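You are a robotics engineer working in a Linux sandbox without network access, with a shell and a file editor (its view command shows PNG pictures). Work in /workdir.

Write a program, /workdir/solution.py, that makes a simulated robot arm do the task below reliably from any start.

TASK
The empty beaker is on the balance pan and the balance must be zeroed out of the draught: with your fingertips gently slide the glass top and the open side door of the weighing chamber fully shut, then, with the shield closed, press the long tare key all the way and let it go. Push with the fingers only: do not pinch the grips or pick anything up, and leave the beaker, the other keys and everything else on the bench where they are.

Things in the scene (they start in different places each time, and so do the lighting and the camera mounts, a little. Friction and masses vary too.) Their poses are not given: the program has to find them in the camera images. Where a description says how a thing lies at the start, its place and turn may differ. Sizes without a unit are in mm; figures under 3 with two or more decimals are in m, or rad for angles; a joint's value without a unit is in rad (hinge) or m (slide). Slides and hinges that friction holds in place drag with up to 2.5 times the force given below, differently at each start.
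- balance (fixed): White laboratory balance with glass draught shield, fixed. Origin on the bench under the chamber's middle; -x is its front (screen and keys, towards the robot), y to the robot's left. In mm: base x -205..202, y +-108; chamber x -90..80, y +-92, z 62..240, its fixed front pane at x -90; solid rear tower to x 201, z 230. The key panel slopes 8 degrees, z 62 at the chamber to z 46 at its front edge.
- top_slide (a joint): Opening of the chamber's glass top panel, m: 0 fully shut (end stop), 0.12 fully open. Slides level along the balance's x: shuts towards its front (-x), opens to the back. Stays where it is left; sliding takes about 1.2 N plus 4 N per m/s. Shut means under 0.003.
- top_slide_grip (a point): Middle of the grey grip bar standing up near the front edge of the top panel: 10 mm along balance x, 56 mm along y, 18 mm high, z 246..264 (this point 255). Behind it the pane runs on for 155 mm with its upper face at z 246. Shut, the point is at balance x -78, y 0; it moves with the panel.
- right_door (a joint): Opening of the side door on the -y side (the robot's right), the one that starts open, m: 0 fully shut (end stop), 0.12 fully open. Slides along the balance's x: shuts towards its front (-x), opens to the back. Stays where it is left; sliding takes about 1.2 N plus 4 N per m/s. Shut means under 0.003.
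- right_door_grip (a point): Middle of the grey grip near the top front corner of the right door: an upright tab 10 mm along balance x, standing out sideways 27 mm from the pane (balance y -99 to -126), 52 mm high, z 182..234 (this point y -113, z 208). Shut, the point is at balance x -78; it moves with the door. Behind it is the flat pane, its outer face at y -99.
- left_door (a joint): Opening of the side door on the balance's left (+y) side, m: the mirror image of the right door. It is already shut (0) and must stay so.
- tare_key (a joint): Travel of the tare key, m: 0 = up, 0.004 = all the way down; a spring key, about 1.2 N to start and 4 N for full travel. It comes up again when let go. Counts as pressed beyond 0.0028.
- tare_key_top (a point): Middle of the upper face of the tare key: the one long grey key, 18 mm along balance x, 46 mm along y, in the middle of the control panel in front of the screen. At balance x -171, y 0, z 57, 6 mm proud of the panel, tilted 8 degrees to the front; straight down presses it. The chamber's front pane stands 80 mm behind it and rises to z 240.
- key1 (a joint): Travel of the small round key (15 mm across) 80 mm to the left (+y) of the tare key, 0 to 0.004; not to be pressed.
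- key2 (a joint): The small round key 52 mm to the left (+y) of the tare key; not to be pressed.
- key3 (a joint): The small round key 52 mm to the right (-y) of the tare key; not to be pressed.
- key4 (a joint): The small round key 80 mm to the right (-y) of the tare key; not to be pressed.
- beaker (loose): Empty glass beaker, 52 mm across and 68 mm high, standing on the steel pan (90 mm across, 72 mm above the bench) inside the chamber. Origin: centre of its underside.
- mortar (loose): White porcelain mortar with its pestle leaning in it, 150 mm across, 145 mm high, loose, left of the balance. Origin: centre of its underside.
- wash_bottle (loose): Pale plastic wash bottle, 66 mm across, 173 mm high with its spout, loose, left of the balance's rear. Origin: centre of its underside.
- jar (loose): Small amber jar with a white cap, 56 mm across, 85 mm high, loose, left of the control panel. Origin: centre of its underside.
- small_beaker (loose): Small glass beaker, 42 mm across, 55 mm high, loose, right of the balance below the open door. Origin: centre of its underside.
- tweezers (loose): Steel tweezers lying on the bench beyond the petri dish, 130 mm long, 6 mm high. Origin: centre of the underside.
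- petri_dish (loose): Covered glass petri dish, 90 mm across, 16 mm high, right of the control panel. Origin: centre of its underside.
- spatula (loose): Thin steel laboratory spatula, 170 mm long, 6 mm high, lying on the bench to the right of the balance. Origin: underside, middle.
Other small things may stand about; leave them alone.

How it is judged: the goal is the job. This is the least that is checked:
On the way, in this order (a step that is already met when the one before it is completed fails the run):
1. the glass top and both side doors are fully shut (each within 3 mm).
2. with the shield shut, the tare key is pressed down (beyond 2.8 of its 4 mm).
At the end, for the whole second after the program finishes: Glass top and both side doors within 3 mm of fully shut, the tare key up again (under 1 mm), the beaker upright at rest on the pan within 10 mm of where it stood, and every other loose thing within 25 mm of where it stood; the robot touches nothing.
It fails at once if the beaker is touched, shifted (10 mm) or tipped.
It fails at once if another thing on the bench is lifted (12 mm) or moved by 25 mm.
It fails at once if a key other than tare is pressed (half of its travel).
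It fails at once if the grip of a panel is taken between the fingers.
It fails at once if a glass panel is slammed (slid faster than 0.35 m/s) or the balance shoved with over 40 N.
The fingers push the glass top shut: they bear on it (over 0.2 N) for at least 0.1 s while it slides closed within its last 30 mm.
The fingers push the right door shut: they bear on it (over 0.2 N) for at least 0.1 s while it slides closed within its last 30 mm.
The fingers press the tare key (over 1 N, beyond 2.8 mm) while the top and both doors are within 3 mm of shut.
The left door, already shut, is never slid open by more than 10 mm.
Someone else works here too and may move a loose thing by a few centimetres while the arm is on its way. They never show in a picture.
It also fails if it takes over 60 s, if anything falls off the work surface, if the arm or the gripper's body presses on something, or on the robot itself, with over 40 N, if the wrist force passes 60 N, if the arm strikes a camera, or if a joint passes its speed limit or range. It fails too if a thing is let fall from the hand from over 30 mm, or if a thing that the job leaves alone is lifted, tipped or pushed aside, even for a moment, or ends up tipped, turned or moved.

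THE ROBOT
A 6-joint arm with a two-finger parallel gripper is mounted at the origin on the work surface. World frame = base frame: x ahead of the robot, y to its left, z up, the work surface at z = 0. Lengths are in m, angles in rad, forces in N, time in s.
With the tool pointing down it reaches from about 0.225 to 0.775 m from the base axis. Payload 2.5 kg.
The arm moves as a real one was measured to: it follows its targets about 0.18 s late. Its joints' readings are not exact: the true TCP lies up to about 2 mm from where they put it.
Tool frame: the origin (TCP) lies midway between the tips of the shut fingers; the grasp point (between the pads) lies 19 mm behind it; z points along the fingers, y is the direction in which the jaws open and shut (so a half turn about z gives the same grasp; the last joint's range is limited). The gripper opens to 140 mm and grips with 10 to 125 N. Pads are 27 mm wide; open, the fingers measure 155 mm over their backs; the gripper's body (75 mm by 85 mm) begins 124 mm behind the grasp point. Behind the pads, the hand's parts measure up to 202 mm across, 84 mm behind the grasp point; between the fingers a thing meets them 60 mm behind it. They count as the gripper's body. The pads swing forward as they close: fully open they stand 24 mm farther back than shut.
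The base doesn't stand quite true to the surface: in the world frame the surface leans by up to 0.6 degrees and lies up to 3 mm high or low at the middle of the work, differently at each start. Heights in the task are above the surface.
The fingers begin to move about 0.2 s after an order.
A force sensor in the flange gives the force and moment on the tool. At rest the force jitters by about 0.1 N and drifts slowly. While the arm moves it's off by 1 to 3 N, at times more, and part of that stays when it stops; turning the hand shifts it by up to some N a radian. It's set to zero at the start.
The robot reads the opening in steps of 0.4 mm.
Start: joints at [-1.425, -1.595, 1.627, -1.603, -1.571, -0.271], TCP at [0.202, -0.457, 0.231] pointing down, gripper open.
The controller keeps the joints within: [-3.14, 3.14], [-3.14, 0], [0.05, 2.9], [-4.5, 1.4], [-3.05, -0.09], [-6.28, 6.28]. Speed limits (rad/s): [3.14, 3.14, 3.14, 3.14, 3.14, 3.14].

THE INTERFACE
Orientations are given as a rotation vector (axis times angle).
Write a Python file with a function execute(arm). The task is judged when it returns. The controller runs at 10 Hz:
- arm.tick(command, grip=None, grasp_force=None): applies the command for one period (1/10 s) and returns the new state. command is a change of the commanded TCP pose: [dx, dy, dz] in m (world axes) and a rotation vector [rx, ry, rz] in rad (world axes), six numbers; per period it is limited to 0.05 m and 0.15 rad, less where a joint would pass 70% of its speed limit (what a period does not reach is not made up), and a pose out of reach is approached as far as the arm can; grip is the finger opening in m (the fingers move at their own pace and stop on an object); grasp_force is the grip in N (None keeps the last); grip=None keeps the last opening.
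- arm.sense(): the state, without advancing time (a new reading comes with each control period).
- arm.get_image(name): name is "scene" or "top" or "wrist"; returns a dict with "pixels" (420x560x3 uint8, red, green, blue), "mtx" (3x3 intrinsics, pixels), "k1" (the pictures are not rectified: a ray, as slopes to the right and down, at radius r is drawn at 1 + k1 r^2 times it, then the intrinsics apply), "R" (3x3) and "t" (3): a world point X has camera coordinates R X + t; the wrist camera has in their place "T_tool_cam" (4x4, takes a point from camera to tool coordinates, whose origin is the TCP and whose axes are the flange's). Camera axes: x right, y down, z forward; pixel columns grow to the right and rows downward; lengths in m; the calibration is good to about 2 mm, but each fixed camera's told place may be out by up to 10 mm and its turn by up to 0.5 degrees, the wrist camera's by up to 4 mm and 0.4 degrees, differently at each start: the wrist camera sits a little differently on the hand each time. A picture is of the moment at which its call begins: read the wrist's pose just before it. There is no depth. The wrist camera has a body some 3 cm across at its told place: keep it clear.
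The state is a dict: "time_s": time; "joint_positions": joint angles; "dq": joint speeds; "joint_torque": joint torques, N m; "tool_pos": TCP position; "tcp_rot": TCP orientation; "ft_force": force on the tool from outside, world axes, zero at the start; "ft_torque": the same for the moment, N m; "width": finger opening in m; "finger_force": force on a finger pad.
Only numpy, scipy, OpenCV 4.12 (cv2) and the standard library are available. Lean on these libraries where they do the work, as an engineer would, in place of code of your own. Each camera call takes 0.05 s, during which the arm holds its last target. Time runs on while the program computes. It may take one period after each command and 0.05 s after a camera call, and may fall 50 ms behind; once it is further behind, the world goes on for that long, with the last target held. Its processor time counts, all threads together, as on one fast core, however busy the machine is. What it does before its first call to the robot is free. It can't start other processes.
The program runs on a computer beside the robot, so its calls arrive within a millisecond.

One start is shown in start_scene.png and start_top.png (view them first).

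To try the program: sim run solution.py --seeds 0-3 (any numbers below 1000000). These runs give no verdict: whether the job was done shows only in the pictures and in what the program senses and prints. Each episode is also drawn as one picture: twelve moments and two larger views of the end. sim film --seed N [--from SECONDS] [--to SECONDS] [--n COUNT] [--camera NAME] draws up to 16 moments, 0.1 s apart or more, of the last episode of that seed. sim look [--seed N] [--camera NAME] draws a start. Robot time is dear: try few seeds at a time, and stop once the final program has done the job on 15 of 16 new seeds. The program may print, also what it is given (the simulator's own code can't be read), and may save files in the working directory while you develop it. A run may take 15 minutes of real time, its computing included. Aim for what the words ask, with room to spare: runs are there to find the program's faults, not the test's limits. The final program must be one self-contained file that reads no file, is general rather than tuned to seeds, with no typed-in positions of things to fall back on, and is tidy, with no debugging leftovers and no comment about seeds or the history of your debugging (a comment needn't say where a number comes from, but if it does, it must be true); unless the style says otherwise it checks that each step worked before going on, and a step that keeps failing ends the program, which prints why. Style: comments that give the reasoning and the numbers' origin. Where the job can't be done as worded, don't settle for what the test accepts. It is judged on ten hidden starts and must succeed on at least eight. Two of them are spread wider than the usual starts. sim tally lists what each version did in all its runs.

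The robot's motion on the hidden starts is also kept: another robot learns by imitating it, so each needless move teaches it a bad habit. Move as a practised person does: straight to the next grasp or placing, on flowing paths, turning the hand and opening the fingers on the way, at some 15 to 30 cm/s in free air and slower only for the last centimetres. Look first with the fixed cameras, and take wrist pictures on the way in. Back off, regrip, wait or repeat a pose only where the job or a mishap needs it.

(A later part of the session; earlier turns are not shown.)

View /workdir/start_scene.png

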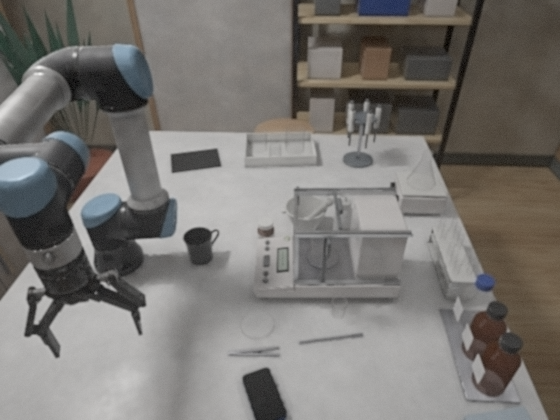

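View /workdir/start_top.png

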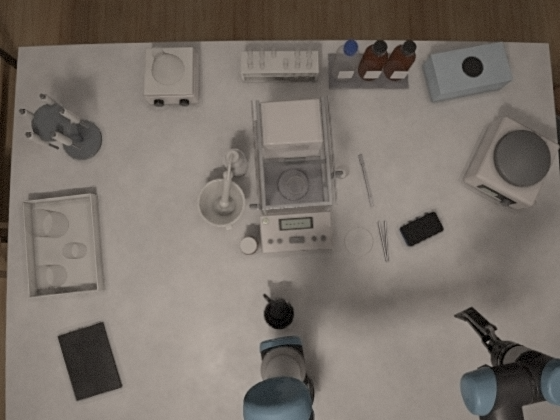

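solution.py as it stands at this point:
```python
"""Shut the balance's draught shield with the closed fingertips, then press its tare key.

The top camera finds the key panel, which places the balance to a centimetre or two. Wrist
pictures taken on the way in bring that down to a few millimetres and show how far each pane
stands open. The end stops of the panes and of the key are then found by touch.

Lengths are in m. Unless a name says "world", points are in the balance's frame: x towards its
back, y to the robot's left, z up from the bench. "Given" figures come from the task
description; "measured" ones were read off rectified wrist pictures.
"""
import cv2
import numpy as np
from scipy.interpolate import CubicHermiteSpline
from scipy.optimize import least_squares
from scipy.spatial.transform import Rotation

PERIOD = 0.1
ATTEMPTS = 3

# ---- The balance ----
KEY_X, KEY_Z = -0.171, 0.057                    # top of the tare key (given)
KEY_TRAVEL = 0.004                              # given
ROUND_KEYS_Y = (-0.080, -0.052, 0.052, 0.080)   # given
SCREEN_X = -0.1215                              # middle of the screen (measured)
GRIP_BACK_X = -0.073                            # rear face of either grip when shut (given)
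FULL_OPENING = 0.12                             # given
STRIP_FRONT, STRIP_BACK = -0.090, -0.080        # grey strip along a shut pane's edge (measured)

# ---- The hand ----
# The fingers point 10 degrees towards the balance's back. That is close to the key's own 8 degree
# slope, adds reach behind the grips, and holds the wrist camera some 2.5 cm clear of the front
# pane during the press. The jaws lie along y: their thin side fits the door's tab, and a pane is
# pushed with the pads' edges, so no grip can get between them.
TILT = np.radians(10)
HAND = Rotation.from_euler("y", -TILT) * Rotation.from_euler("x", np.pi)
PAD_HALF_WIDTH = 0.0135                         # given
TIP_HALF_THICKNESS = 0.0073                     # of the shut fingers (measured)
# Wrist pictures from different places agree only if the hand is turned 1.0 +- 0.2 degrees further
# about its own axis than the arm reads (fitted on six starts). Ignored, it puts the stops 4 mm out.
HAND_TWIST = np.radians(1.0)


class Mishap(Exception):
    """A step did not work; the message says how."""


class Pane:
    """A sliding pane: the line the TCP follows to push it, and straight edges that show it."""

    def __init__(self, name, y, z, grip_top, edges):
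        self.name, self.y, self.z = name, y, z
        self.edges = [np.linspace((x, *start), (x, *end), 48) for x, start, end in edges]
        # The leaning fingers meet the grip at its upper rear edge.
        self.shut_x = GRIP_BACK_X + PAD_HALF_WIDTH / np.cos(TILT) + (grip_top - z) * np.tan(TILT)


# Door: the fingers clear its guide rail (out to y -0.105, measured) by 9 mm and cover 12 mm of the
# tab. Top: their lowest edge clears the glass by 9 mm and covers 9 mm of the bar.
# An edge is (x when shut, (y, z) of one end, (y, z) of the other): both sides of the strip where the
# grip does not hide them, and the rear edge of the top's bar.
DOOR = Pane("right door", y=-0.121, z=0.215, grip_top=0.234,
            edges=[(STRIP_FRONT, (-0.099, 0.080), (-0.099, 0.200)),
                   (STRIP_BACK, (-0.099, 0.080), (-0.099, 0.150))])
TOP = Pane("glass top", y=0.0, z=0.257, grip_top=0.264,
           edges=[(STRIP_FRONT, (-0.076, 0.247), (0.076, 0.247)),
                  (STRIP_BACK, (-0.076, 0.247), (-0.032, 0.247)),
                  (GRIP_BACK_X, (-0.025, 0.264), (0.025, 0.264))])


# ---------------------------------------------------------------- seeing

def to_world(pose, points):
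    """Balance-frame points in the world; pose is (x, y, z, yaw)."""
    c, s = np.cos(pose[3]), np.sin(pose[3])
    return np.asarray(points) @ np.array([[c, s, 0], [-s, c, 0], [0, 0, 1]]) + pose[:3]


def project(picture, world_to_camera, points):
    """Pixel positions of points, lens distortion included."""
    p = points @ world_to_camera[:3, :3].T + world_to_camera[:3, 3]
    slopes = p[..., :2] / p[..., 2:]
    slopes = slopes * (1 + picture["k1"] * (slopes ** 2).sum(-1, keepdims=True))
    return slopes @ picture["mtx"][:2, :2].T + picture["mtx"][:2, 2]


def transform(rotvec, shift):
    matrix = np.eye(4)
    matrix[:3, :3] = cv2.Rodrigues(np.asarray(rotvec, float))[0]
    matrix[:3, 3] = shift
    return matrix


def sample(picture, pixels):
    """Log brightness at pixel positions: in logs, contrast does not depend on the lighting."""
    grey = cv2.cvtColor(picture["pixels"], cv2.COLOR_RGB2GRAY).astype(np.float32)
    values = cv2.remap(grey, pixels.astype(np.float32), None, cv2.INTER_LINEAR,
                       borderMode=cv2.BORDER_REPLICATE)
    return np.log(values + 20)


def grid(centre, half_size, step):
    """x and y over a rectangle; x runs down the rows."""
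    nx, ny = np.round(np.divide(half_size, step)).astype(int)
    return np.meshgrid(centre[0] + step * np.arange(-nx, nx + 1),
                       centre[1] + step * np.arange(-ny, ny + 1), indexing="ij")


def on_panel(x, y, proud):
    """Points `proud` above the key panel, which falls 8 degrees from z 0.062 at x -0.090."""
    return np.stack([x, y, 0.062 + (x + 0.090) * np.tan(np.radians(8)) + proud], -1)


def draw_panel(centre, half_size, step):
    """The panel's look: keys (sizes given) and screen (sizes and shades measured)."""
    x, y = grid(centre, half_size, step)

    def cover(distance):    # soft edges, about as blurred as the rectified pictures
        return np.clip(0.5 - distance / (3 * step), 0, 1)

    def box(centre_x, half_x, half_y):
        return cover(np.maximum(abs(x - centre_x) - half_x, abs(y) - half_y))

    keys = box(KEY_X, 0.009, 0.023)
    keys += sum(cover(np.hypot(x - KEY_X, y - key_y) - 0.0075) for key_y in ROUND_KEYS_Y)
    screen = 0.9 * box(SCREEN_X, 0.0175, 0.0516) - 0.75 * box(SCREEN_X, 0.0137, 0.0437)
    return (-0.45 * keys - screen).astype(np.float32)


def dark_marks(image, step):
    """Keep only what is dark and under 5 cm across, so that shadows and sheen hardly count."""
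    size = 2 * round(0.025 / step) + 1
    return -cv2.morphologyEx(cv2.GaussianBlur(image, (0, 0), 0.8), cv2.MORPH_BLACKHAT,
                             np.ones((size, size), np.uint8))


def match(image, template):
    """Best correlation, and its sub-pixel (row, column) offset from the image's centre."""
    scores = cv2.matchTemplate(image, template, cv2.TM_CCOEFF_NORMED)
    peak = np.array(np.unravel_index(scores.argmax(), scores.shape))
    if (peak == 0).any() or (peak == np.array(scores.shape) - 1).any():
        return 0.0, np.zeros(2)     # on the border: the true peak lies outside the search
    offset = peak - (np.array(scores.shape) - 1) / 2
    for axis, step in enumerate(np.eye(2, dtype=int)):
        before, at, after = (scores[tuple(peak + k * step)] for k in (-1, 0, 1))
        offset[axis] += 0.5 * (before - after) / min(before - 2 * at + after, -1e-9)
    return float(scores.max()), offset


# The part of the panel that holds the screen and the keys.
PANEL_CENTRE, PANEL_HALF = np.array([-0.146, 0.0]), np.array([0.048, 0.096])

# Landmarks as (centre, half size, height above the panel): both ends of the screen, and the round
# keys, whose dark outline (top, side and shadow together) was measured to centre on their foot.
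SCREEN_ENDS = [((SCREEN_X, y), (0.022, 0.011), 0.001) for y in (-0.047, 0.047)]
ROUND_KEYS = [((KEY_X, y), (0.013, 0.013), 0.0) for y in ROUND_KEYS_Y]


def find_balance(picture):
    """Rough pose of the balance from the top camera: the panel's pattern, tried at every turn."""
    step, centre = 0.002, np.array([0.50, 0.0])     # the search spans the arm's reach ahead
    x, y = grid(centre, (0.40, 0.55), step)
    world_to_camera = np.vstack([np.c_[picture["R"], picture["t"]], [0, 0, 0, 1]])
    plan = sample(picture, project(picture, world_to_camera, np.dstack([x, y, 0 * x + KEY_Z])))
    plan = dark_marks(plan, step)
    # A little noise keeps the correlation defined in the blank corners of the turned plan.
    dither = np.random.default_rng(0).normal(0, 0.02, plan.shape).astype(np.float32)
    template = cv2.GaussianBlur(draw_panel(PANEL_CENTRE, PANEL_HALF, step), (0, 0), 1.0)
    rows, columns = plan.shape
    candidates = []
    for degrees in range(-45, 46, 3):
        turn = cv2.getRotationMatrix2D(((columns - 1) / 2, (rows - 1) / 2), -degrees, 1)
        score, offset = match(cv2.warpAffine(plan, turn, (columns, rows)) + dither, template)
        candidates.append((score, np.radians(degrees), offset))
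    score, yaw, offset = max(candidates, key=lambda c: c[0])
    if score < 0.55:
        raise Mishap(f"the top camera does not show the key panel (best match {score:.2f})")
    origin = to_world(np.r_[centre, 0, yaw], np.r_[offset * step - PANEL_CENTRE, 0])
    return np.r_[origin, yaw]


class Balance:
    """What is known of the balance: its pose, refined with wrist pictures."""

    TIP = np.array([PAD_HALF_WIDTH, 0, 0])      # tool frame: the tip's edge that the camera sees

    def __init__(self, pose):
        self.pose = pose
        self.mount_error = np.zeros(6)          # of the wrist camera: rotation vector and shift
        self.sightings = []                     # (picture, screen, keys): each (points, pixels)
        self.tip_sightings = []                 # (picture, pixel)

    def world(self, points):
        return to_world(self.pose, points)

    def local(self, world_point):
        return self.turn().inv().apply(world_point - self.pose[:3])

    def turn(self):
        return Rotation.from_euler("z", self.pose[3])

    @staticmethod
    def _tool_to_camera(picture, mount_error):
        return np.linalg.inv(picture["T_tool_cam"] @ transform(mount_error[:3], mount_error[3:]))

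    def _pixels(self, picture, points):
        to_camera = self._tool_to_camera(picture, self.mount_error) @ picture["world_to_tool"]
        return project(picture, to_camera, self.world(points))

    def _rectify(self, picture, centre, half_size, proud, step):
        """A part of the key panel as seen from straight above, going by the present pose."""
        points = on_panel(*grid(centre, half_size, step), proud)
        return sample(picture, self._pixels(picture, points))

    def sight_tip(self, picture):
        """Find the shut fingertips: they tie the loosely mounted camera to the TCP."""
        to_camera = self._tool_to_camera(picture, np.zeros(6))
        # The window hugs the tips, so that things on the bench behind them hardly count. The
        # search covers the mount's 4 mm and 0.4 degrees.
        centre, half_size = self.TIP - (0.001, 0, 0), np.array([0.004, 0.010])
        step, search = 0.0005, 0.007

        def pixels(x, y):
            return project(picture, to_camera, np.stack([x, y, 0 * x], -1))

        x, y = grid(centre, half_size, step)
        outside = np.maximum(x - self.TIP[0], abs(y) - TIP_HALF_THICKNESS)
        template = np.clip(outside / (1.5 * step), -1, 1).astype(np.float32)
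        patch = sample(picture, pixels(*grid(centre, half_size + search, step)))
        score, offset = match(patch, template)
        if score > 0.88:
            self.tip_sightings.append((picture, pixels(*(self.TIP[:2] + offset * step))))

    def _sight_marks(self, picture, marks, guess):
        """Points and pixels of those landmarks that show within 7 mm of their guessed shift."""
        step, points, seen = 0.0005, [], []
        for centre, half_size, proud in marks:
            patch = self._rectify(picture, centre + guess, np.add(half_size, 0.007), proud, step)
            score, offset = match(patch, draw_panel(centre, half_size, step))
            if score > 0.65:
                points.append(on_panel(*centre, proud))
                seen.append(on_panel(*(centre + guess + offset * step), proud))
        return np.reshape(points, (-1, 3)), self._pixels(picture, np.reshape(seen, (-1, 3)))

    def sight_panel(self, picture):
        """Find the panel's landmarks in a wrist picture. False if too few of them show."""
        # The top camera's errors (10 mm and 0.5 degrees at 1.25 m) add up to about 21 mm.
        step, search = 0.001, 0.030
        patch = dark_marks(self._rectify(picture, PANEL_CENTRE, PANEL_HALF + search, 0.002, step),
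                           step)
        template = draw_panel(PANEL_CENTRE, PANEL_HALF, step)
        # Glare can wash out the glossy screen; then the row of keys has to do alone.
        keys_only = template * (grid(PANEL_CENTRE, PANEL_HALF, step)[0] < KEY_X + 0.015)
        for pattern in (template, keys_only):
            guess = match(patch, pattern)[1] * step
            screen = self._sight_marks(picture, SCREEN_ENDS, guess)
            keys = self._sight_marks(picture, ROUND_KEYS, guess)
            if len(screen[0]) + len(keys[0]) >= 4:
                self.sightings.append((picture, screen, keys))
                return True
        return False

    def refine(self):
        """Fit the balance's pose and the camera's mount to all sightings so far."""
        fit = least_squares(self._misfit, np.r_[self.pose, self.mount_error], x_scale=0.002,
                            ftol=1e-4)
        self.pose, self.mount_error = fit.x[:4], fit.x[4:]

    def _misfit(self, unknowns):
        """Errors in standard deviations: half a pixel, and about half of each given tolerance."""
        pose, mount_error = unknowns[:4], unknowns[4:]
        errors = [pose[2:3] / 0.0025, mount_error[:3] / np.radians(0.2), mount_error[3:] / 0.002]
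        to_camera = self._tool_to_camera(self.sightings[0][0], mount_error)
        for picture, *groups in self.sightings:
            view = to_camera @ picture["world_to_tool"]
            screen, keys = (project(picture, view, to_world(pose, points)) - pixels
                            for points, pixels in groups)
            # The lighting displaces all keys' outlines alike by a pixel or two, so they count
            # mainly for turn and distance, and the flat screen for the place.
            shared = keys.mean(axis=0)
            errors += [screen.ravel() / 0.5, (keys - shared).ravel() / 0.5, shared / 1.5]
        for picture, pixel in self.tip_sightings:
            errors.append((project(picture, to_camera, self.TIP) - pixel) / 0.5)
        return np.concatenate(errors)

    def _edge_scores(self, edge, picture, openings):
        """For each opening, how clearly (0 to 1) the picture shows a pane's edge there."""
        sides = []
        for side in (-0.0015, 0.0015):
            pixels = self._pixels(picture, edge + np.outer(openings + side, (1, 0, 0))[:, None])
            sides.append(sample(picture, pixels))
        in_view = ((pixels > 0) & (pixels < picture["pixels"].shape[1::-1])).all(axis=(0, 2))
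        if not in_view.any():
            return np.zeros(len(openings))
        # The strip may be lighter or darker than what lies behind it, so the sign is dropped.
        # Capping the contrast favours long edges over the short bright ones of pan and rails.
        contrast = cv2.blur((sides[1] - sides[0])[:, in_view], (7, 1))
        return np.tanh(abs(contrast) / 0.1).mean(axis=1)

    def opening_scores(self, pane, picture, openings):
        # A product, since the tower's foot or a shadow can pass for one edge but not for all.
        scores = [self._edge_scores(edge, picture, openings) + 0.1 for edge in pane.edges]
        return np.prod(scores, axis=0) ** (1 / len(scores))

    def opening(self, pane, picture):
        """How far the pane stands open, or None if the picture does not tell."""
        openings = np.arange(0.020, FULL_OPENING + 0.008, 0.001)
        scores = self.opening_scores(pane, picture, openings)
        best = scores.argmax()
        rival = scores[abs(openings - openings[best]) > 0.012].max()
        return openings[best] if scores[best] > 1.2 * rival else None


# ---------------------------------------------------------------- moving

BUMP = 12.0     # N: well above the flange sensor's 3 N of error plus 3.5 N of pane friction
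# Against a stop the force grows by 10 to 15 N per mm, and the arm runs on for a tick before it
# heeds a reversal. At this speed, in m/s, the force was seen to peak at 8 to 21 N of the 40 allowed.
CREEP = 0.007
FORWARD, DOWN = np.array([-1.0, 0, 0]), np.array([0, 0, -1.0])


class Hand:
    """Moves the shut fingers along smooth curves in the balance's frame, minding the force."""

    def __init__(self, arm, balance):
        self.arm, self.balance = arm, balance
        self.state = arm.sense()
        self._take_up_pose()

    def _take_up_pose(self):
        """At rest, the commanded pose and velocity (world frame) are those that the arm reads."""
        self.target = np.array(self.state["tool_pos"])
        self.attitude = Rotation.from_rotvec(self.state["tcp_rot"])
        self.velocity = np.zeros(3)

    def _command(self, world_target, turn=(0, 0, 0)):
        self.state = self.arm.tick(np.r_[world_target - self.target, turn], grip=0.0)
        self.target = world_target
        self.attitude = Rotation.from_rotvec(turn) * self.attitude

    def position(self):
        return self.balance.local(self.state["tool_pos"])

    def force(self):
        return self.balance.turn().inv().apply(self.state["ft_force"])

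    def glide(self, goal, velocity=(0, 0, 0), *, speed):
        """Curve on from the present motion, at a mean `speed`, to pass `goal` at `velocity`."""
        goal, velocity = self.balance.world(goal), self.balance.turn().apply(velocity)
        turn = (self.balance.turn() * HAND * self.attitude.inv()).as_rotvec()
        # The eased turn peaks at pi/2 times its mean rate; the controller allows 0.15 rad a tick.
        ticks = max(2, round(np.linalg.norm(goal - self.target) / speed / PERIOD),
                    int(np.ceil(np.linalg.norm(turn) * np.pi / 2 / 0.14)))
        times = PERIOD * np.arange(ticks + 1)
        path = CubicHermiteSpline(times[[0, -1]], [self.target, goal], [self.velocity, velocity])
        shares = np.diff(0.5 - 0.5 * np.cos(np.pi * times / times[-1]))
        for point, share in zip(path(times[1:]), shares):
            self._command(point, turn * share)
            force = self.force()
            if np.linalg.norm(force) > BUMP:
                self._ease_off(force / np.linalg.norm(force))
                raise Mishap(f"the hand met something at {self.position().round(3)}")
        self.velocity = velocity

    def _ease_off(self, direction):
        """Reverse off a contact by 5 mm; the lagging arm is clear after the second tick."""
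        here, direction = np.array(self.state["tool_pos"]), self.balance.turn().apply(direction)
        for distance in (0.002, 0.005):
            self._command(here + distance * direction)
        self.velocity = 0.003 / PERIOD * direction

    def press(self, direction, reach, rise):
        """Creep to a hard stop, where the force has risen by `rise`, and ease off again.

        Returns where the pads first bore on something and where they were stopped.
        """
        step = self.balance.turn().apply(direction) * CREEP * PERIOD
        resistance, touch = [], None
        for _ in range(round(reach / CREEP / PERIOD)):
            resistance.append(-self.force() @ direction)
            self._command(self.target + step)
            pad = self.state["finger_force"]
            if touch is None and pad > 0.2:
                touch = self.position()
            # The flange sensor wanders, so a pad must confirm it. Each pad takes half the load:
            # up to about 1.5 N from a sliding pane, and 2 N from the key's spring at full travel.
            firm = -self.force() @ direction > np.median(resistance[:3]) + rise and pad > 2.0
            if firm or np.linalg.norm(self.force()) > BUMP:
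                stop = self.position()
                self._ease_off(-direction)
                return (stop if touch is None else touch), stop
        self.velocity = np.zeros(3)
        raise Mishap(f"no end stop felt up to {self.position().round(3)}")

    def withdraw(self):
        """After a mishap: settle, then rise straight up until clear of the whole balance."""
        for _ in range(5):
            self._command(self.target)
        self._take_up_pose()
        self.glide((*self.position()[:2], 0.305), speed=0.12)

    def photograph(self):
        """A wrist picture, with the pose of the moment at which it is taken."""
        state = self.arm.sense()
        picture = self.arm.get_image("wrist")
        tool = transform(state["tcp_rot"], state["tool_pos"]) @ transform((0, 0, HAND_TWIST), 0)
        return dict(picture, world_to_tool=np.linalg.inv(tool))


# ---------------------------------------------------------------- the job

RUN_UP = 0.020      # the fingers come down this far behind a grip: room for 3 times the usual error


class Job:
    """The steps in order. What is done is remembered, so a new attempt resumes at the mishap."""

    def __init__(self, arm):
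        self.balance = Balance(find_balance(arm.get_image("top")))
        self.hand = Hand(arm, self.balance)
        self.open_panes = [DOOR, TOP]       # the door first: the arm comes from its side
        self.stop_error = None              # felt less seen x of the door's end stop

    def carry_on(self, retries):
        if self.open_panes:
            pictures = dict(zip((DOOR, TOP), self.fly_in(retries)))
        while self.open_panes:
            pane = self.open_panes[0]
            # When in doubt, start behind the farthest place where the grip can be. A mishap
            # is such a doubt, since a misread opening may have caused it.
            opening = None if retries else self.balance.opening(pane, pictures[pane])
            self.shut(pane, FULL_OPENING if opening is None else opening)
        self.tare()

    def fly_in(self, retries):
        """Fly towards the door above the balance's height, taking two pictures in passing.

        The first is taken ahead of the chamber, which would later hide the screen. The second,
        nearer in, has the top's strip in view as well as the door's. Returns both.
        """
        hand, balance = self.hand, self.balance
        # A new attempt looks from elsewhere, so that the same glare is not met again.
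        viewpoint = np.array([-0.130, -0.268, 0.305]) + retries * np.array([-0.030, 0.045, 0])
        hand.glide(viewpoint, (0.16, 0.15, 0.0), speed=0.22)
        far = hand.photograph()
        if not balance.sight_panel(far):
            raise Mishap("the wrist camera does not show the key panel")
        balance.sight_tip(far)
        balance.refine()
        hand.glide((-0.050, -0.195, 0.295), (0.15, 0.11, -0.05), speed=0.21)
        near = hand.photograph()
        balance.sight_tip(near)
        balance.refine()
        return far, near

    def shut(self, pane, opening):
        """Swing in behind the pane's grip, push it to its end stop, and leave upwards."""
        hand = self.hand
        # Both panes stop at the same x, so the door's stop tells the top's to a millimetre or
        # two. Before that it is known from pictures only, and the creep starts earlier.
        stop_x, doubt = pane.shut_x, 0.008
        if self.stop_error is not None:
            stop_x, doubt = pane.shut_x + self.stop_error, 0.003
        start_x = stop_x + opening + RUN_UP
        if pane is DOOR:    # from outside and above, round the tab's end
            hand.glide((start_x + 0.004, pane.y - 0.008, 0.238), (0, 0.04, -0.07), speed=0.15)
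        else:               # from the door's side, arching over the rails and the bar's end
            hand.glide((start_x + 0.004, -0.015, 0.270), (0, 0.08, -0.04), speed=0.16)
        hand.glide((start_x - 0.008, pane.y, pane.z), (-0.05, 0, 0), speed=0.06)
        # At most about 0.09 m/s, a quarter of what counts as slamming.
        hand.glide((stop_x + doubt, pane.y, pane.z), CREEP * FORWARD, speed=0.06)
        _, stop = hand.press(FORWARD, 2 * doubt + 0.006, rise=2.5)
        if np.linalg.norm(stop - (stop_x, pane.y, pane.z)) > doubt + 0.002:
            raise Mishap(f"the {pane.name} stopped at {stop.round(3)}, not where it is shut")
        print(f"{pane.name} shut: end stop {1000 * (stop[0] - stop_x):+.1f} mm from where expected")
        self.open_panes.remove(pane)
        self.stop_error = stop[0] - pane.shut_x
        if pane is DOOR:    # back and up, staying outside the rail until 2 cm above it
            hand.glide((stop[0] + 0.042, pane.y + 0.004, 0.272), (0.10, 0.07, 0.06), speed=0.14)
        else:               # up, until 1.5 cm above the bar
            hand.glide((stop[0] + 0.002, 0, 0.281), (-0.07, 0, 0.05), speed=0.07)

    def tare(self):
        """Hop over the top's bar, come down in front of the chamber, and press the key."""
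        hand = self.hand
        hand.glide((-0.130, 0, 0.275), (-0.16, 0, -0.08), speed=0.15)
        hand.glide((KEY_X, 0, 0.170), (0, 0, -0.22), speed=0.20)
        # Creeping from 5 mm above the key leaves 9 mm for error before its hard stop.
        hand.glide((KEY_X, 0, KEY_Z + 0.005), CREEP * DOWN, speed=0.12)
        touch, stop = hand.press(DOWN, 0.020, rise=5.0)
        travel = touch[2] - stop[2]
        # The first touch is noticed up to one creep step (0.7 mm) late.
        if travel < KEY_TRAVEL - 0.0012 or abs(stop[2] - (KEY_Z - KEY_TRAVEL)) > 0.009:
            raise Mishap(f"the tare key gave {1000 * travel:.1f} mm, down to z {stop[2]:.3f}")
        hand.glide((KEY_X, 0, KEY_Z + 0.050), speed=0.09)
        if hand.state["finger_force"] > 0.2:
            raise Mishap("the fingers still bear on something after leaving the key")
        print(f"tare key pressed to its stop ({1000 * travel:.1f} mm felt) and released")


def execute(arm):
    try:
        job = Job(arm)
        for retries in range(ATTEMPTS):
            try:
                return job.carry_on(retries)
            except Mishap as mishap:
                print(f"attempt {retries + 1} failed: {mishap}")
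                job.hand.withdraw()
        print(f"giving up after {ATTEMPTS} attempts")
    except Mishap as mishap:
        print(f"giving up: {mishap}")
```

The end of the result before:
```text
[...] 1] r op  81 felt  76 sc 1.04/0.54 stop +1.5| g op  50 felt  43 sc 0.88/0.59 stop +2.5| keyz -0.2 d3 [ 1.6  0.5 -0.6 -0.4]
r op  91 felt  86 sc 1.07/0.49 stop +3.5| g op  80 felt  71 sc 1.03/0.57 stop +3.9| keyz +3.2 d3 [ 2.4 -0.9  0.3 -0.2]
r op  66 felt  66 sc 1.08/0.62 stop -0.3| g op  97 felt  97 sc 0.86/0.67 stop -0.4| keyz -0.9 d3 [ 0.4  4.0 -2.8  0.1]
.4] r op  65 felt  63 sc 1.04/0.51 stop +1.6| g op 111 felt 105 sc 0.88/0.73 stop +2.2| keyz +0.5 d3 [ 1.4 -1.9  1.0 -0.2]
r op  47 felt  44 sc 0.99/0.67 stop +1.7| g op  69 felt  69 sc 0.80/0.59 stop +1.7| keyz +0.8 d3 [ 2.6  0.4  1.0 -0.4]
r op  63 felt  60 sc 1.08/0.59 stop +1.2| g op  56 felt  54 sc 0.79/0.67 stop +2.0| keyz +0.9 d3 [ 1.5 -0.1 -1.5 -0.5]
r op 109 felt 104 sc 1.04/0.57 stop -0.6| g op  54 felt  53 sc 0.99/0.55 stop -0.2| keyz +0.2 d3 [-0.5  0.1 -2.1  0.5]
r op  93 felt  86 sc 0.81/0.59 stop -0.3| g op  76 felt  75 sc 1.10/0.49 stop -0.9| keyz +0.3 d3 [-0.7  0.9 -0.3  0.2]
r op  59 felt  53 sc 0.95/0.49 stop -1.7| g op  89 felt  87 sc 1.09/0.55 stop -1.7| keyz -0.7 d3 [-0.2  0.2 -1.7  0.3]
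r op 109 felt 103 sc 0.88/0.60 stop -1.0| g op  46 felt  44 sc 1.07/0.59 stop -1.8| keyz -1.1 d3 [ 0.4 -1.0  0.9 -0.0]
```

```bash
cd /workdir; cat > dev/var.py <<'E'
import sys,pickle,glob,os; sys.path.insert(0,'.')
from solution import *
np.set_printoptions(precision=2,suppress=True,linewidth=200)
D=[];ops=np.arange(.02,.128,.001)
for f in sorted(glob.glob('data/r_*'),key=os.path.getmtime):
    d=pickle.load(open(f,'rb'));b=Balance(find_balance(d['pics'][0][2]))
    P=[dict(c,world_to_tool=np.linalg.inv(transform(s['tcp_rot'],s['tool_pos'])@transform((0,0,HAND_TWIST),0))) for n,s,c in d['pics'] if n=='wrist']
    b.sight_panel(P[0]);b.sight_tip(P[0]);b.sight_tip(P[1]);b.refine();D.append((b,P))
def sc(b,pane,p,half,bl,cap,hp):
    S=[]
    for e in pane.edges:
        f=lambda o:sample(p,b._pixels(p,e+np.outer(ops+o,(1,0,0))[:,None]))
        px=b._pixels(p,e+np.outer(ops,(1,0,0))[:,None]);iv=((px>0)&(px<(560,420))).all(axis=(0,2))
        c=f(half)-f(-half)
        if hp: c=c-(f(3*half)-f(-3*half))/3
        S.append(np.tanh(abs(cv2.blur(c[:,iv],(bl,1)))/cap).mean(1)+.1)
    return np.prod(S,0)**(1/len(S))
for half in (.001,.0015):
 for bl in (7,17):
  for cap in (.05,.1,.2):
   for hp in (0,1):
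    o=[]
    for pane,i in ((DOOR,0),(TOP,1)):
        r=[];w=0
        for b,P in D:
            s=sc(b,pane,P[i],half,bl,cap,hp);k=s.argmax();r.append(s[k]/s[abs(ops-ops[k])>.012].max());w+=abs(ops[k]-ops[b.opening_scores(pane,P[i],ops).argmax()])>.004
        o+=[np.sort(r)[:3],w]
    print(half,bl,cap,hp,*o)
E
python3 dev/var.py
```

```text
0.001 7 0.05 0 [1.34 1.41 1.45] 0 [1.2  1.27 1.31] 0
0.001 7 0.05 1 [1.36 1.4  1.56] 0 [1.36 1.37 1.4 ] 0
0.001 7 0.1 0 [1.36 1.48 1.68] 0 [1.32 1.36 1.39] 0
0.001 7 0.1 1 [1.23 1.34 1.62] 0 [1.36 1.41 1.57] 0
0.001 7 0.2 0 [1.31 1.36 1.72] 0 [1.37 1.38 1.5 ] 0
0.001 7 0.2 1 [1.15 1.5  1.52] 0 [1.27 1.36 1.53] 0
0.001 17 0.05 0 [1.3  1.44 1.51] 0 [1.19 1.23 1.32] 0
0.001 17 0.05 1 [1.34 1.48 1.7 ] 0 [1.37 1.39 1.42] 0
0.001 17 0.1 0 [1.35 1.54 1.73] 0 [1.36 1.48 1.5 ] 0
0.001 17 0.1 1 [1.23 1.41 1.74] 0 [1.42 1.42 1.49] 0
0.001 17 0.2 0 [1.34 1.42 1.84] 0 [1.39 1.49 1.6 ] 0
0.001 17 0.2 1 [1.17 1.57 1.62] 0 [1.35 1.37 1.45] 0
0.0015 7 0.05 0 [1.27 1.31 1.34] 0 [1.08 1.12 1.13] 0
0.0015 7 0.05 1 [1.28 1.44 1.56] 0 [1.22 1.23 1.29] 0
0.0015 7 0.1 0 [1.38 1.45 1.48] 0 [1.18 1.2  1.28] 0
0.0015 7 0.1 1 [1.24 1.62 1.76] 0 [1.27 1.33 1.44] 0
0.0015 7 0.2 0 [1.33 1.41 1.53] 0 [1.21 1.3  1.39] 0
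0.0015 7 0.2 1 [1.19 1.66 1.73] 0 [1.25 1.29 1.5 ] 0
0.0015 17 0.05 0 [1.29 1.29 1.33] 0 [1.12 1.22 1.25] 0
0.0015 17 0.05 1 [1.22 1.51 1.57] 0 [1.26 1.37 1.47] 0
0.0015 17 0.1 0 [1.33 1.51 1.58] 0 [1.21 1.22 1.29] 0
0.0015 17 0.1 1 [1.22 1.71 1.88] 0 [1.45 1.53 1.54] 0
0.0015 17 0.2 0 [1.34 1.47 1.66] 0 [1.07 1.3  1.35] 0
0.0015 17 0.2 1 [1.18 1.73 1.8 ] 0 [1.35 1.51 1.58] 0
```

```bash
cd /workdir; python3 - <<'E'
s=open('solution.py').read()
def rep(a,b):
    global s
    assert s.count(a)==1,a
    s=s.replace(a,b)
rep("(-0.0015, 0.0015)","(-0.001, 0.001)");rep("(7, 1))","(17, 1))");rep("abs(contrast) / 0.1)","abs(contrast) / 0.15)")
rep("RUN_UP = 0.020      # the fingers come down this far behind a grip: room for 3 times the usual error","# The fingers come down this far behind a grip and are still sinking for the first 8 mm. The\n# grip's place was seen to be out by up to 4 mm.\nRUN_UP = 0.020")
open('solution.py','w').write(s)
E
cat solution.py; awk 'length>100{print FILENAME": "FNR}' solution.py
```

```text
"""Shut the balance's draught shield with the closed fingertips, then press its tare key.

The top camera finds the key panel, which places the balance to a centimetre or two. Wrist
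pictures taken on the way in bring that down to a few millimetres and show how far each pane
stands open. The end stops of the panes and of the key are then found by touch.

Lengths are in m. Unless a name says "world", points are in the balance's frame: x towards its
back, y to the robot's left, z up from the bench. "Given" figures come from the task
description; "measured" ones were read off rectified wrist pictures.
"""
import cv2
import numpy as np
from scipy.interpolate import CubicHermiteSpline
from scipy.optimize import least_squares
from scipy.spatial.transform import Rotation

PERIOD = 0.1
ATTEMPTS = 3

# ---- The balance ----
KEY_X, KEY_Z = -0.171, 0.057                    # top of the tare key (given)
KEY_TRAVEL = 0.004                              # given
ROUND_KEYS_Y = (-0.080, -0.052, 0.052, 0.080)   # given
SCREEN_X = -0.1215                              # middle of the screen (measured)
GRIP_BACK_X = -0.073                            # rear face of either grip when shut (given)
FULL_OPENING = 0.12                             # given
STRIP_FRONT, STRIP_BACK = -0.090, -0.080        # grey strip along a shut pane's edge (measured)

# ---- The hand ----
# The fingers point 10 degrees towards the balance's back. That is close to the key's own 8 degree
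# slope, adds reach behind the grips, and holds the wrist camera some 2.5 cm clear of the front
# pane during the press. The jaws lie along y: their thin side fits the door's tab, and a pane is
# pushed with the pads' edges, so no grip can get between them.
TILT = np.radians(10)
HAND = Rotation.from_euler("y", -TILT) * Rotation.from_euler("x", np.pi)
PAD_HALF_WIDTH = 0.0135                         # given
TIP_HALF_THICKNESS = 0.0073                     # of the shut fingers (measured)
# Wrist pictures from different places agree only if the hand is turned 1.0 +- 0.2 degrees further
# about its own axis than the arm reads (fitted on six starts). Ignored, it puts the stops 4 mm out.
HAND_TWIST = np.radians(1.0)


class Mishap(Exception):
    """A step did not work; the message says how."""


class Pane:
    """A sliding pane: the line the TCP follows to push it, and straight edges that show it."""

    def __init__(self, name, y, z, grip_top, edges):
        self.name, self.y, self.z = name, y, z
        self.edges = [np.linspace((x, *start), (x, *end), 48) for x, start, end in edges]
        # The leaning fingers meet the grip at its upper rear edge.
        self.shut_x = GRIP_BACK_X + PAD_HALF_WIDTH / np.cos(TILT) + (grip_top - z) * np.tan(TILT)


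# Door: the fingers clear its guide rail (out to y -0.105, measured) by 9 mm and cover 12 mm of the
# tab. Top: their lowest edge clears the glass by 9 mm and covers 9 mm of the bar.
# An edge is (x when shut, (y, z) of one end, (y, z) of the other): both sides of the strip where the
# grip does not hide them, and the rear edge of the top's bar.
DOOR = Pane("right door", y=-0.121, z=0.215, grip_top=0.234,
            edges=[(STRIP_FRONT, (-0.099, 0.080), (-0.099, 0.200)),
                   (STRIP_BACK, (-0.099, 0.080), (-0.099, 0.150))])
TOP = Pane("glass top", y=0.0, z=0.257, grip_top=0.264,
           edges=[(STRIP_FRONT, (-0.076, 0.247), (0.076, 0.247)),
                  (STRIP_BACK, (-0.076, 0.247), (-0.032, 0.247)),
                  (GRIP_BACK_X, (-0.025, 0.264), (0.025, 0.264))])


# ---------------------------------------------------------------- seeing

def to_world(pose, points):
    """Balance-frame points in the world; pose is (x, y, z, yaw)."""
    c, s = np.cos(pose[3]), np.sin(pose[3])
    return np.asarray(points) @ np.array([[c, s, 0], [-s, c, 0], [0, 0, 1]]) + pose[:3]


def project(picture, world_to_camera, points):
    """Pixel positions of points, lens distortion included."""
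    p = points @ world_to_camera[:3, :3].T + world_to_camera[:3, 3]
    slopes = p[..., :2] / p[..., 2:]
    slopes = slopes * (1 + picture["k1"] * (slopes ** 2).sum(-1, keepdims=True))
    return slopes @ picture["mtx"][:2, :2].T + picture["mtx"][:2, 2]


def transform(rotvec, shift):
    matrix = np.eye(4)
    matrix[:3, :3] = cv2.Rodrigues(np.asarray(rotvec, float))[0]
    matrix[:3, 3] = shift
    return matrix


def sample(picture, pixels):
    """Log brightness at pixel positions: in logs, contrast does not depend on the lighting."""
    grey = cv2.cvtColor(picture["pixels"], cv2.COLOR_RGB2GRAY).astype(np.float32)
    values = cv2.remap(grey, pixels.astype(np.float32), None, cv2.INTER_LINEAR,
                       borderMode=cv2.BORDER_REPLICATE)
    return np.log(values + 20)


def grid(centre, half_size, step):
    """x and y over a rectangle; x runs down the rows."""
    nx, ny = np.round(np.divide(half_size, step)).astype(int)
    return np.meshgrid(centre[0] + step * np.arange(-nx, nx + 1),
                       centre[1] + step * np.arange(-ny, ny + 1), indexing="ij")


def on_panel(x, y, proud):
    """Points `proud` above the key panel, which falls 8 degrees from z 0.062 at x -0.090."""
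    return np.stack([x, y, 0.062 + (x + 0.090) * np.tan(np.radians(8)) + proud], -1)


def draw_panel(centre, half_size, step):
    """The panel's look: keys (sizes given) and screen (sizes and shades measured)."""
    x, y = grid(centre, half_size, step)

    def cover(distance):    # soft edges, about as blurred as the rectified pictures
        return np.clip(0.5 - distance / (3 * step), 0, 1)

    def box(centre_x, half_x, half_y):
        return cover(np.maximum(abs(x - centre_x) - half_x, abs(y) - half_y))

    keys = box(KEY_X, 0.009, 0.023)
    keys += sum(cover(np.hypot(x - KEY_X, y - key_y) - 0.0075) for key_y in ROUND_KEYS_Y)
    screen = 0.9 * box(SCREEN_X, 0.0175, 0.0516) - 0.75 * box(SCREEN_X, 0.0137, 0.0437)
    return (-0.45 * keys - screen).astype(np.float32)


def dark_marks(image, step):
    """Keep only what is dark and under 5 cm across, so that shadows and sheen hardly count."""
    size = 2 * round(0.025 / step) + 1
    return -cv2.morphologyEx(cv2.GaussianBlur(image, (0, 0), 0.8), cv2.MORPH_BLACKHAT,
                             np.ones((size, size), np.uint8))


def match(image, template):
    """Best correlation, and its sub-pixel (row, column) offset from the image's centre."""
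    scores = cv2.matchTemplate(image, template, cv2.TM_CCOEFF_NORMED)
    peak = np.array(np.unravel_index(scores.argmax(), scores.shape))
    if (peak == 0).any() or (peak == np.array(scores.shape) - 1).any():
        return 0.0, np.zeros(2)     # on the border: the true peak lies outside the search
    offset = peak - (np.array(scores.shape) - 1) / 2
    for axis, step in enumerate(np.eye(2, dtype=int)):
        before, at, after = (scores[tuple(peak + k * step)] for k in (-1, 0, 1))
        offset[axis] += 0.5 * (before - after) / min(before - 2 * at + after, -1e-9)
    return float(scores.max()), offset


# The part of the panel that holds the screen and the keys.
PANEL_CENTRE, PANEL_HALF = np.array([-0.146, 0.0]), np.array([0.048, 0.096])

# Landmarks as (centre, half size, height above the panel): both ends of the screen, and the round
# keys, whose dark outline (top, side and shadow together) was measured to centre on their foot.
SCREEN_ENDS = [((SCREEN_X, y), (0.022, 0.011), 0.001) for y in (-0.047, 0.047)]
ROUND_KEYS = [((KEY_X, y), (0.013, 0.013), 0.0) for y in ROUND_KEYS_Y]


def find_balance(picture):
    """Rough pose of the balance from the top camera: the panel's pattern, tried at every turn."""
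    step, centre = 0.002, np.array([0.50, 0.0])     # the search spans the arm's reach ahead
    x, y = grid(centre, (0.40, 0.55), step)
    world_to_camera = np.vstack([np.c_[picture["R"], picture["t"]], [0, 0, 0, 1]])
    plan = sample(picture, project(picture, world_to_camera, np.dstack([x, y, 0 * x + KEY_Z])))
    plan = dark_marks(plan, step)
    # A little noise keeps the correlation defined in the blank corners of the turned plan.
    dither = np.random.default_rng(0).normal(0, 0.02, plan.shape).astype(np.float32)
    template = cv2.GaussianBlur(draw_panel(PANEL_CENTRE, PANEL_HALF, step), (0, 0), 1.0)
    rows, columns = plan.shape
    candidates = []
    for degrees in range(-45, 46, 3):
        turn = cv2.getRotationMatrix2D(((columns - 1) / 2, (rows - 1) / 2), -degrees, 1)
        score, offset = match(cv2.warpAffine(plan, turn, (columns, rows)) + dither, template)
        candidates.append((score, np.radians(degrees), offset))
    score, yaw, offset = max(candidates, key=lambda c: c[0])
    if score < 0.55:
        raise Mishap(f"the top camera does not show the key panel (best match {score:.2f})")
    origin = to_world(np.r_[centre, 0, yaw], np.r_[offset * step - PANEL_CENTRE, 0])
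    return np.r_[origin, yaw]


class Balance:
    """What is known of the balance: its pose, refined with wrist pictures."""

    TIP = np.array([PAD_HALF_WIDTH, 0, 0])      # tool frame: the tip's edge that the camera sees

    def __init__(self, pose):
        self.pose = pose
        self.mount_error = np.zeros(6)          # of the wrist camera: rotation vector and shift
        self.sightings = []                     # (picture, screen, keys): each (points, pixels)
        self.tip_sightings = []                 # (picture, pixel)

    def world(self, points):
        return to_world(self.pose, points)

    def local(self, world_point):
        return self.turn().inv().apply(world_point - self.pose[:3])

    def turn(self):
        return Rotation.from_euler("z", self.pose[3])

    @staticmethod
    def _tool_to_camera(picture, mount_error):
        return np.linalg.inv(picture["T_tool_cam"] @ transform(mount_error[:3], mount_error[3:]))

    def _pixels(self, picture, points):
        to_camera = self._tool_to_camera(picture, self.mount_error) @ picture["world_to_tool"]
        return project(picture, to_camera, self.world(points))

    def _rectify(self, picture, centre, half_size, proud, step):
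        """A part of the key panel as seen from straight above, going by the present pose."""
        points = on_panel(*grid(centre, half_size, step), proud)
        return sample(picture, self._pixels(picture, points))

    def sight_tip(self, picture):
        """Find the shut fingertips: they tie the loosely mounted camera to the TCP."""
        to_camera = self._tool_to_camera(picture, np.zeros(6))
        # The window hugs the tips, so that things on the bench behind them hardly count. The
        # search covers the mount's 4 mm and 0.4 degrees.
        centre, half_size = self.TIP - (0.001, 0, 0), np.array([0.004, 0.010])
        step, search = 0.0005, 0.007

        def pixels(x, y):
            return project(picture, to_camera, np.stack([x, y, 0 * x], -1))

        x, y = grid(centre, half_size, step)
        outside = np.maximum(x - self.TIP[0], abs(y) - TIP_HALF_THICKNESS)
        template = np.clip(outside / (1.5 * step), -1, 1).astype(np.float32)
        patch = sample(picture, pixels(*grid(centre, half_size + search, step)))
        score, offset = match(patch, template)
        if score > 0.88:
            self.tip_sightings.append((picture, pixels(*(self.TIP[:2] + offset * step))))

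    def _sight_marks(self, picture, marks, guess):
        """Points and pixels of those landmarks that show within 7 mm of their guessed shift."""
        step, points, seen = 0.0005, [], []
        for centre, half_size, proud in marks:
            patch = self._rectify(picture, centre + guess, np.add(half_size, 0.007), proud, step)
            score, offset = match(patch, draw_panel(centre, half_size, step))
            if score > 0.65:
                points.append(on_panel(*centre, proud))
                seen.append(on_panel(*(centre + guess + offset * step), proud))
        return np.reshape(points, (-1, 3)), self._pixels(picture, np.reshape(seen, (-1, 3)))

    def sight_panel(self, picture):
        """Find the panel's landmarks in a wrist picture. False if too few of them show."""
        # The top camera's errors (10 mm and 0.5 degrees at 1.25 m) add up to about 21 mm.
        step, search = 0.001, 0.030
        patch = dark_marks(self._rectify(picture, PANEL_CENTRE, PANEL_HALF + search, 0.002, step),
                           step)
        template = draw_panel(PANEL_CENTRE, PANEL_HALF, step)
        # Glare can wash out the glossy screen; then the row of keys has to do alone.
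        keys_only = template * (grid(PANEL_CENTRE, PANEL_HALF, step)[0] < KEY_X + 0.015)
        for pattern in (template, keys_only):
            guess = match(patch, pattern)[1] * step
            screen = self._sight_marks(picture, SCREEN_ENDS, guess)
            keys = self._sight_marks(picture, ROUND_KEYS, guess)
            if len(screen[0]) + len(keys[0]) >= 4:
                self.sightings.append((picture, screen, keys))
                return True
        return False

    def refine(self):
        """Fit the balance's pose and the camera's mount to all sightings so far."""
        fit = least_squares(self._misfit, np.r_[self.pose, self.mount_error], x_scale=0.002,
                            ftol=1e-4)
        self.pose, self.mount_error = fit.x[:4], fit.x[4:]

    def _misfit(self, unknowns):
        """Errors in standard deviations: half a pixel, and about half of each given tolerance."""
        pose, mount_error = unknowns[:4], unknowns[4:]
        errors = [pose[2:3] / 0.0025, mount_error[:3] / np.radians(0.2), mount_error[3:] / 0.002]
        to_camera = self._tool_to_camera(self.sightings[0][0], mount_error)
        for picture, *groups in self.sightings:
            view = to_camera @ picture["world_to_tool"]
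            screen, keys = (project(picture, view, to_world(pose, points)) - pixels
                            for points, pixels in groups)
            # The lighting displaces all keys' outlines alike by a pixel or two, so they count
            # mainly for turn and distance, and the flat screen for the place.
            shared = keys.mean(axis=0)
            errors += [screen.ravel() / 0.5, (keys - shared).ravel() / 0.5, shared / 1.5]
        for picture, pixel in self.tip_sightings:
            errors.append((project(picture, to_camera, self.TIP) - pixel) / 0.5)
        return np.concatenate(errors)

    def _edge_scores(self, edge, picture, openings):
        """For each opening, how clearly (0 to 1) the picture shows a pane's edge there."""
        sides = []
        for side in (-0.001, 0.001):
            pixels = self._pixels(picture, edge + np.outer(openings + side, (1, 0, 0))[:, None])
            sides.append(sample(picture, pixels))
        in_view = ((pixels > 0) & (pixels < picture["pixels"].shape[1::-1])).all(axis=(0, 2))
        if not in_view.any():
            return np.zeros(len(openings))
        # The strip may be lighter or darker than what lies behind it, so the sign is dropped.
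        # Capping the contrast favours long edges over the short bright ones of pan and rails.
        contrast = cv2.blur((sides[1] - sides[0])[:, in_view], (17, 1))
        return np.tanh(abs(contrast) / 0.15).mean(axis=1)

    def opening_scores(self, pane, picture, openings):
        # A product, since the tower's foot or a shadow can pass for one edge but not for all.
        scores = [self._edge_scores(edge, picture, openings) + 0.1 for edge in pane.edges]
        return np.prod(scores, axis=0) ** (1 / len(scores))

    def opening(self, pane, picture):
        """How far the pane stands open, or None if the picture does not tell."""
        openings = np.arange(0.020, FULL_OPENING + 0.008, 0.001)
        scores = self.opening_scores(pane, picture, openings)
        best = scores.argmax()
        rival = scores[abs(openings - openings[best]) > 0.012].max()
        return openings[best] if scores[best] > 1.2 * rival else None


# ---------------------------------------------------------------- moving

BUMP = 12.0     # N: well above the flange sensor's 3 N of error plus 3.5 N of pane friction
# Against a stop the force grows by 10 to 15 N per mm, and the arm runs on for a tick before it
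# heeds a reversal. At this speed, in m/s, the force was seen to peak at 8 to 21 N of the 40 allowed.
CREEP = 0.007
FORWARD, DOWN = np.array([-1.0, 0, 0]), np.array([0, 0, -1.0])


class Hand:
    """Moves the shut fingers along smooth curves in the balance's frame, minding the force."""

    def __init__(self, arm, balance):
        self.arm, self.balance = arm, balance
        self.state = arm.sense()
        self._take_up_pose()

    def _take_up_pose(self):
        """At rest, the commanded pose and velocity (world frame) are those that the arm reads."""
        self.target = np.array(self.state["tool_pos"])
        self.attitude = Rotation.from_rotvec(self.state["tcp_rot"])
        self.velocity = np.zeros(3)

    def _command(self, world_target, turn=(0, 0, 0)):
        self.state = self.arm.tick(np.r_[world_target - self.target, turn], grip=0.0)
        self.target = world_target
        self.attitude = Rotation.from_rotvec(turn) * self.attitude

    def position(self):
        return self.balance.local(self.state["tool_pos"])

    def force(self):
        return self.balance.turn().inv().apply(self.state["ft_force"])

    def glide(self, goal, velocity=(0, 0, 0), *, speed):
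        """Curve on from the present motion, at a mean `speed`, to pass `goal` at `velocity`."""
        goal, velocity = self.balance.world(goal), self.balance.turn().apply(velocity)
        turn = (self.balance.turn() * HAND * self.attitude.inv()).as_rotvec()
        # The eased turn peaks at pi/2 times its mean rate; the controller allows 0.15 rad a tick.
        ticks = max(2, round(np.linalg.norm(goal - self.target) / speed / PERIOD),
                    int(np.ceil(np.linalg.norm(turn) * np.pi / 2 / 0.14)))
        times = PERIOD * np.arange(ticks + 1)
        path = CubicHermiteSpline(times[[0, -1]], [self.target, goal], [self.velocity, velocity])
        shares = np.diff(0.5 - 0.5 * np.cos(np.pi * times / times[-1]))
        for point, share in zip(path(times[1:]), shares):
            self._command(point, turn * share)
            force = self.force()
            if np.linalg.norm(force) > BUMP:
                self._ease_off(force / np.linalg.norm(force))
                raise Mishap(f"the hand met something at {self.position().round(3)}")
        self.velocity = velocity

    def _ease_off(self, direction):
        """Reverse off a contact by 5 mm; the lagging arm is clear after the second tick."""
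        here, direction = np.array(self.state["tool_pos"]), self.balance.turn().apply(direction)
        for distance in (0.002, 0.005):
            self._command(here + distance * direction)
        self.velocity = 0.003 / PERIOD * direction

    def press(self, direction, reach, rise):
        """Creep to a hard stop, where the force has risen by `rise`, and ease off again.

        Returns where the pads first bore on something and where they were stopped.
        """
        step = self.balance.turn().apply(direction) * CREEP * PERIOD
        resistance, touch = [], None
        for _ in range(round(reach / CREEP / PERIOD)):
            resistance.append(-self.force() @ direction)
            self._command(self.target + step)
            pad = self.state["finger_force"]
            if touch is None and pad > 0.2:
                touch = self.position()
            # The flange sensor wanders, so a pad must confirm it. Each pad takes half the load:
            # up to about 1.5 N from a sliding pane, and 2 N from the key's spring at full travel.
            firm = -self.force() @ direction > np.median(resistance[:3]) + rise and pad > 2.0
            if firm or np.linalg.norm(self.force()) > BUMP:
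                stop = self.position()
                self._ease_off(-direction)
                return (stop if touch is None else touch), stop
        self.velocity = np.zeros(3)
        raise Mishap(f"no end stop felt up to {self.position().round(3)}")

    def withdraw(self):
        """After a mishap: settle, then rise straight up until clear of the whole balance."""
        for _ in range(5):
            self._command(self.target)
        self._take_up_pose()
        self.glide((*self.position()[:2], 0.305), speed=0.12)

    def photograph(self):
        """A wrist picture, with the pose of the moment at which it is taken."""
        state = self.arm.sense()
        picture = self.arm.get_image("wrist")
        tool = transform(state["tcp_rot"], state["tool_pos"]) @ transform((0, 0, HAND_TWIST), 0)
        return dict(picture, world_to_tool=np.linalg.inv(tool))


# ---------------------------------------------------------------- the job

# The fingers come down this far behind a grip and are still sinking for the first 8 mm. The
# grip's place was seen to be out by up to 4 mm.
RUN_UP = 0.020


class Job:
    """The steps in order. What is done is remembered, so a new attempt resumes at the mishap."""

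    def __init__(self, arm):
        self.balance = Balance(find_balance(arm.get_image("top")))
        self.hand = Hand(arm, self.balance)
        self.open_panes = [DOOR, TOP]       # the door first: the arm comes from its side
        self.stop_error = None              # felt less seen x of the door's end stop

    def carry_on(self, retries):
        if self.open_panes:
            pictures = dict(zip((DOOR, TOP), self.fly_in(retries)))
        while self.open_panes:
            pane = self.open_panes[0]
            # When in doubt, start behind the farthest place where the grip can be. A mishap
            # is such a doubt, since a misread opening may have caused it.
            opening = None if retries else self.balance.opening(pane, pictures[pane])
            self.shut(pane, FULL_OPENING if opening is None else opening)
        self.tare()

    def fly_in(self, retries):
        """Fly towards the door above the balance's height, taking two pictures in passing.

        The first is taken ahead of the chamber, which would later hide the screen. The second,
        nearer in, has the top's strip in view as well as the door's. Returns both.
        """
        hand, balance = self.hand, self.balance
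        # A new attempt looks from elsewhere, so that the same glare is not met again.
        viewpoint = np.array([-0.130, -0.268, 0.305]) + retries * np.array([-0.030, 0.045, 0])
        hand.glide(viewpoint, (0.16, 0.15, 0.0), speed=0.22)
        far = hand.photograph()
        if not balance.sight_panel(far):
            raise Mishap("the wrist camera does not show the key panel")
        balance.sight_tip(far)
        balance.refine()
        hand.glide((-0.050, -0.195, 0.295), (0.15, 0.11, -0.05), speed=0.21)
        near = hand.photograph()
        balance.sight_tip(near)
        balance.refine()
        return far, near

    def shut(self, pane, opening):
        """Swing in behind the pane's grip, push it to its end stop, and leave upwards."""
        hand = self.hand
        # Both panes stop at the same x, so the door's stop tells the top's to a millimetre or
        # two. Before that it is known from pictures only, and the creep starts earlier.
        stop_x, doubt = pane.shut_x, 0.008
        if self.stop_error is not None:
            stop_x, doubt = pane.shut_x + self.stop_error, 0.003
        start_x = stop_x + opening + RUN_UP
        if pane is DOOR:    # from outside and above, round the tab's end
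            hand.glide((start_x + 0.004, pane.y - 0.008, 0.238), (0, 0.04, -0.07), speed=0.15)
        else:               # from the door's side, arching over the rails and the bar's end
            hand.glide((start_x + 0.004, -0.015, 0.270), (0, 0.08, -0.04), speed=0.16)
        hand.glide((start_x - 0.008, pane.y, pane.z), (-0.05, 0, 0), speed=0.06)
        # At most about 0.09 m/s, a quarter of what counts as slamming.
        hand.glide((stop_x + doubt, pane.y, pane.z), CREEP * FORWARD, speed=0.06)
        _, stop = hand.press(FORWARD, 2 * doubt + 0.006, rise=2.5)
        if np.linalg.norm(stop - (stop_x, pane.y, pane.z)) > doubt + 0.002:
            raise Mishap(f"the {pane.name} stopped at {stop.round(3)}, not where it is shut")
        print(f"{pane.name} shut: end stop {1000 * (stop[0] - stop_x):+.1f} mm from where expected")
        self.open_panes.remove(pane)
        self.stop_error = stop[0] - pane.shut_x
        if pane is DOOR:    # back and up, staying outside the rail until 2 cm above it
            hand.glide((stop[0] + 0.042, pane.y + 0.004, 0.272), (0.10, 0.07, 0.06), speed=0.14)
        else:               # up, until 1.5 cm above the bar
            hand.glide((stop[0] + 0.002, 0, 0.281), (-0.07, 0, 0.05), speed=0.07)

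    def tare(self):
        """Hop over the top's bar, come down in front of the chamber, and press the key."""
        hand = self.hand
        hand.glide((-0.130, 0, 0.275), (-0.16, 0, -0.08), speed=0.15)
        hand.glide((KEY_X, 0, 0.170), (0, 0, -0.22), speed=0.20)
        # Creeping from 5 mm above the key leaves 9 mm for error before its hard stop.
        hand.glide((KEY_X, 0, KEY_Z + 0.005), CREEP * DOWN, speed=0.12)
        touch, stop = hand.press(DOWN, 0.020, rise=5.0)
        travel = touch[2] - stop[2]
        # The first touch is noticed up to one creep step (0.7 mm) late.
        if travel < KEY_TRAVEL - 0.0012 or abs(stop[2] - (KEY_Z - KEY_TRAVEL)) > 0.009:
            raise Mishap(f"the tare key gave {1000 * travel:.1f} mm, down to z {stop[2]:.3f}")
        hand.glide((KEY_X, 0, KEY_Z + 0.050), speed=0.09)
        if hand.state["finger_force"] > 0.2:
            raise Mishap("the fingers still bear on something after leaving the key")
        print(f"tare key pressed to its stop ({1000 * travel:.1f} mm felt) and released")


def execute(arm):
    try:
        job = Job(arm)
        for retries in range(ATTEMPTS):
            try:
                return job.carry_on(retries)
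            except Mishap as mishap:
                print(f"attempt {retries + 1} failed: {mishap}")
                job.hand.withdraw()
        print(f"giving up after {ATTEMPTS} attempts")
    except Mishap as mishap:
        print(f"giving up: {mishap}")
solution.py: 59
solution.py: 317
```

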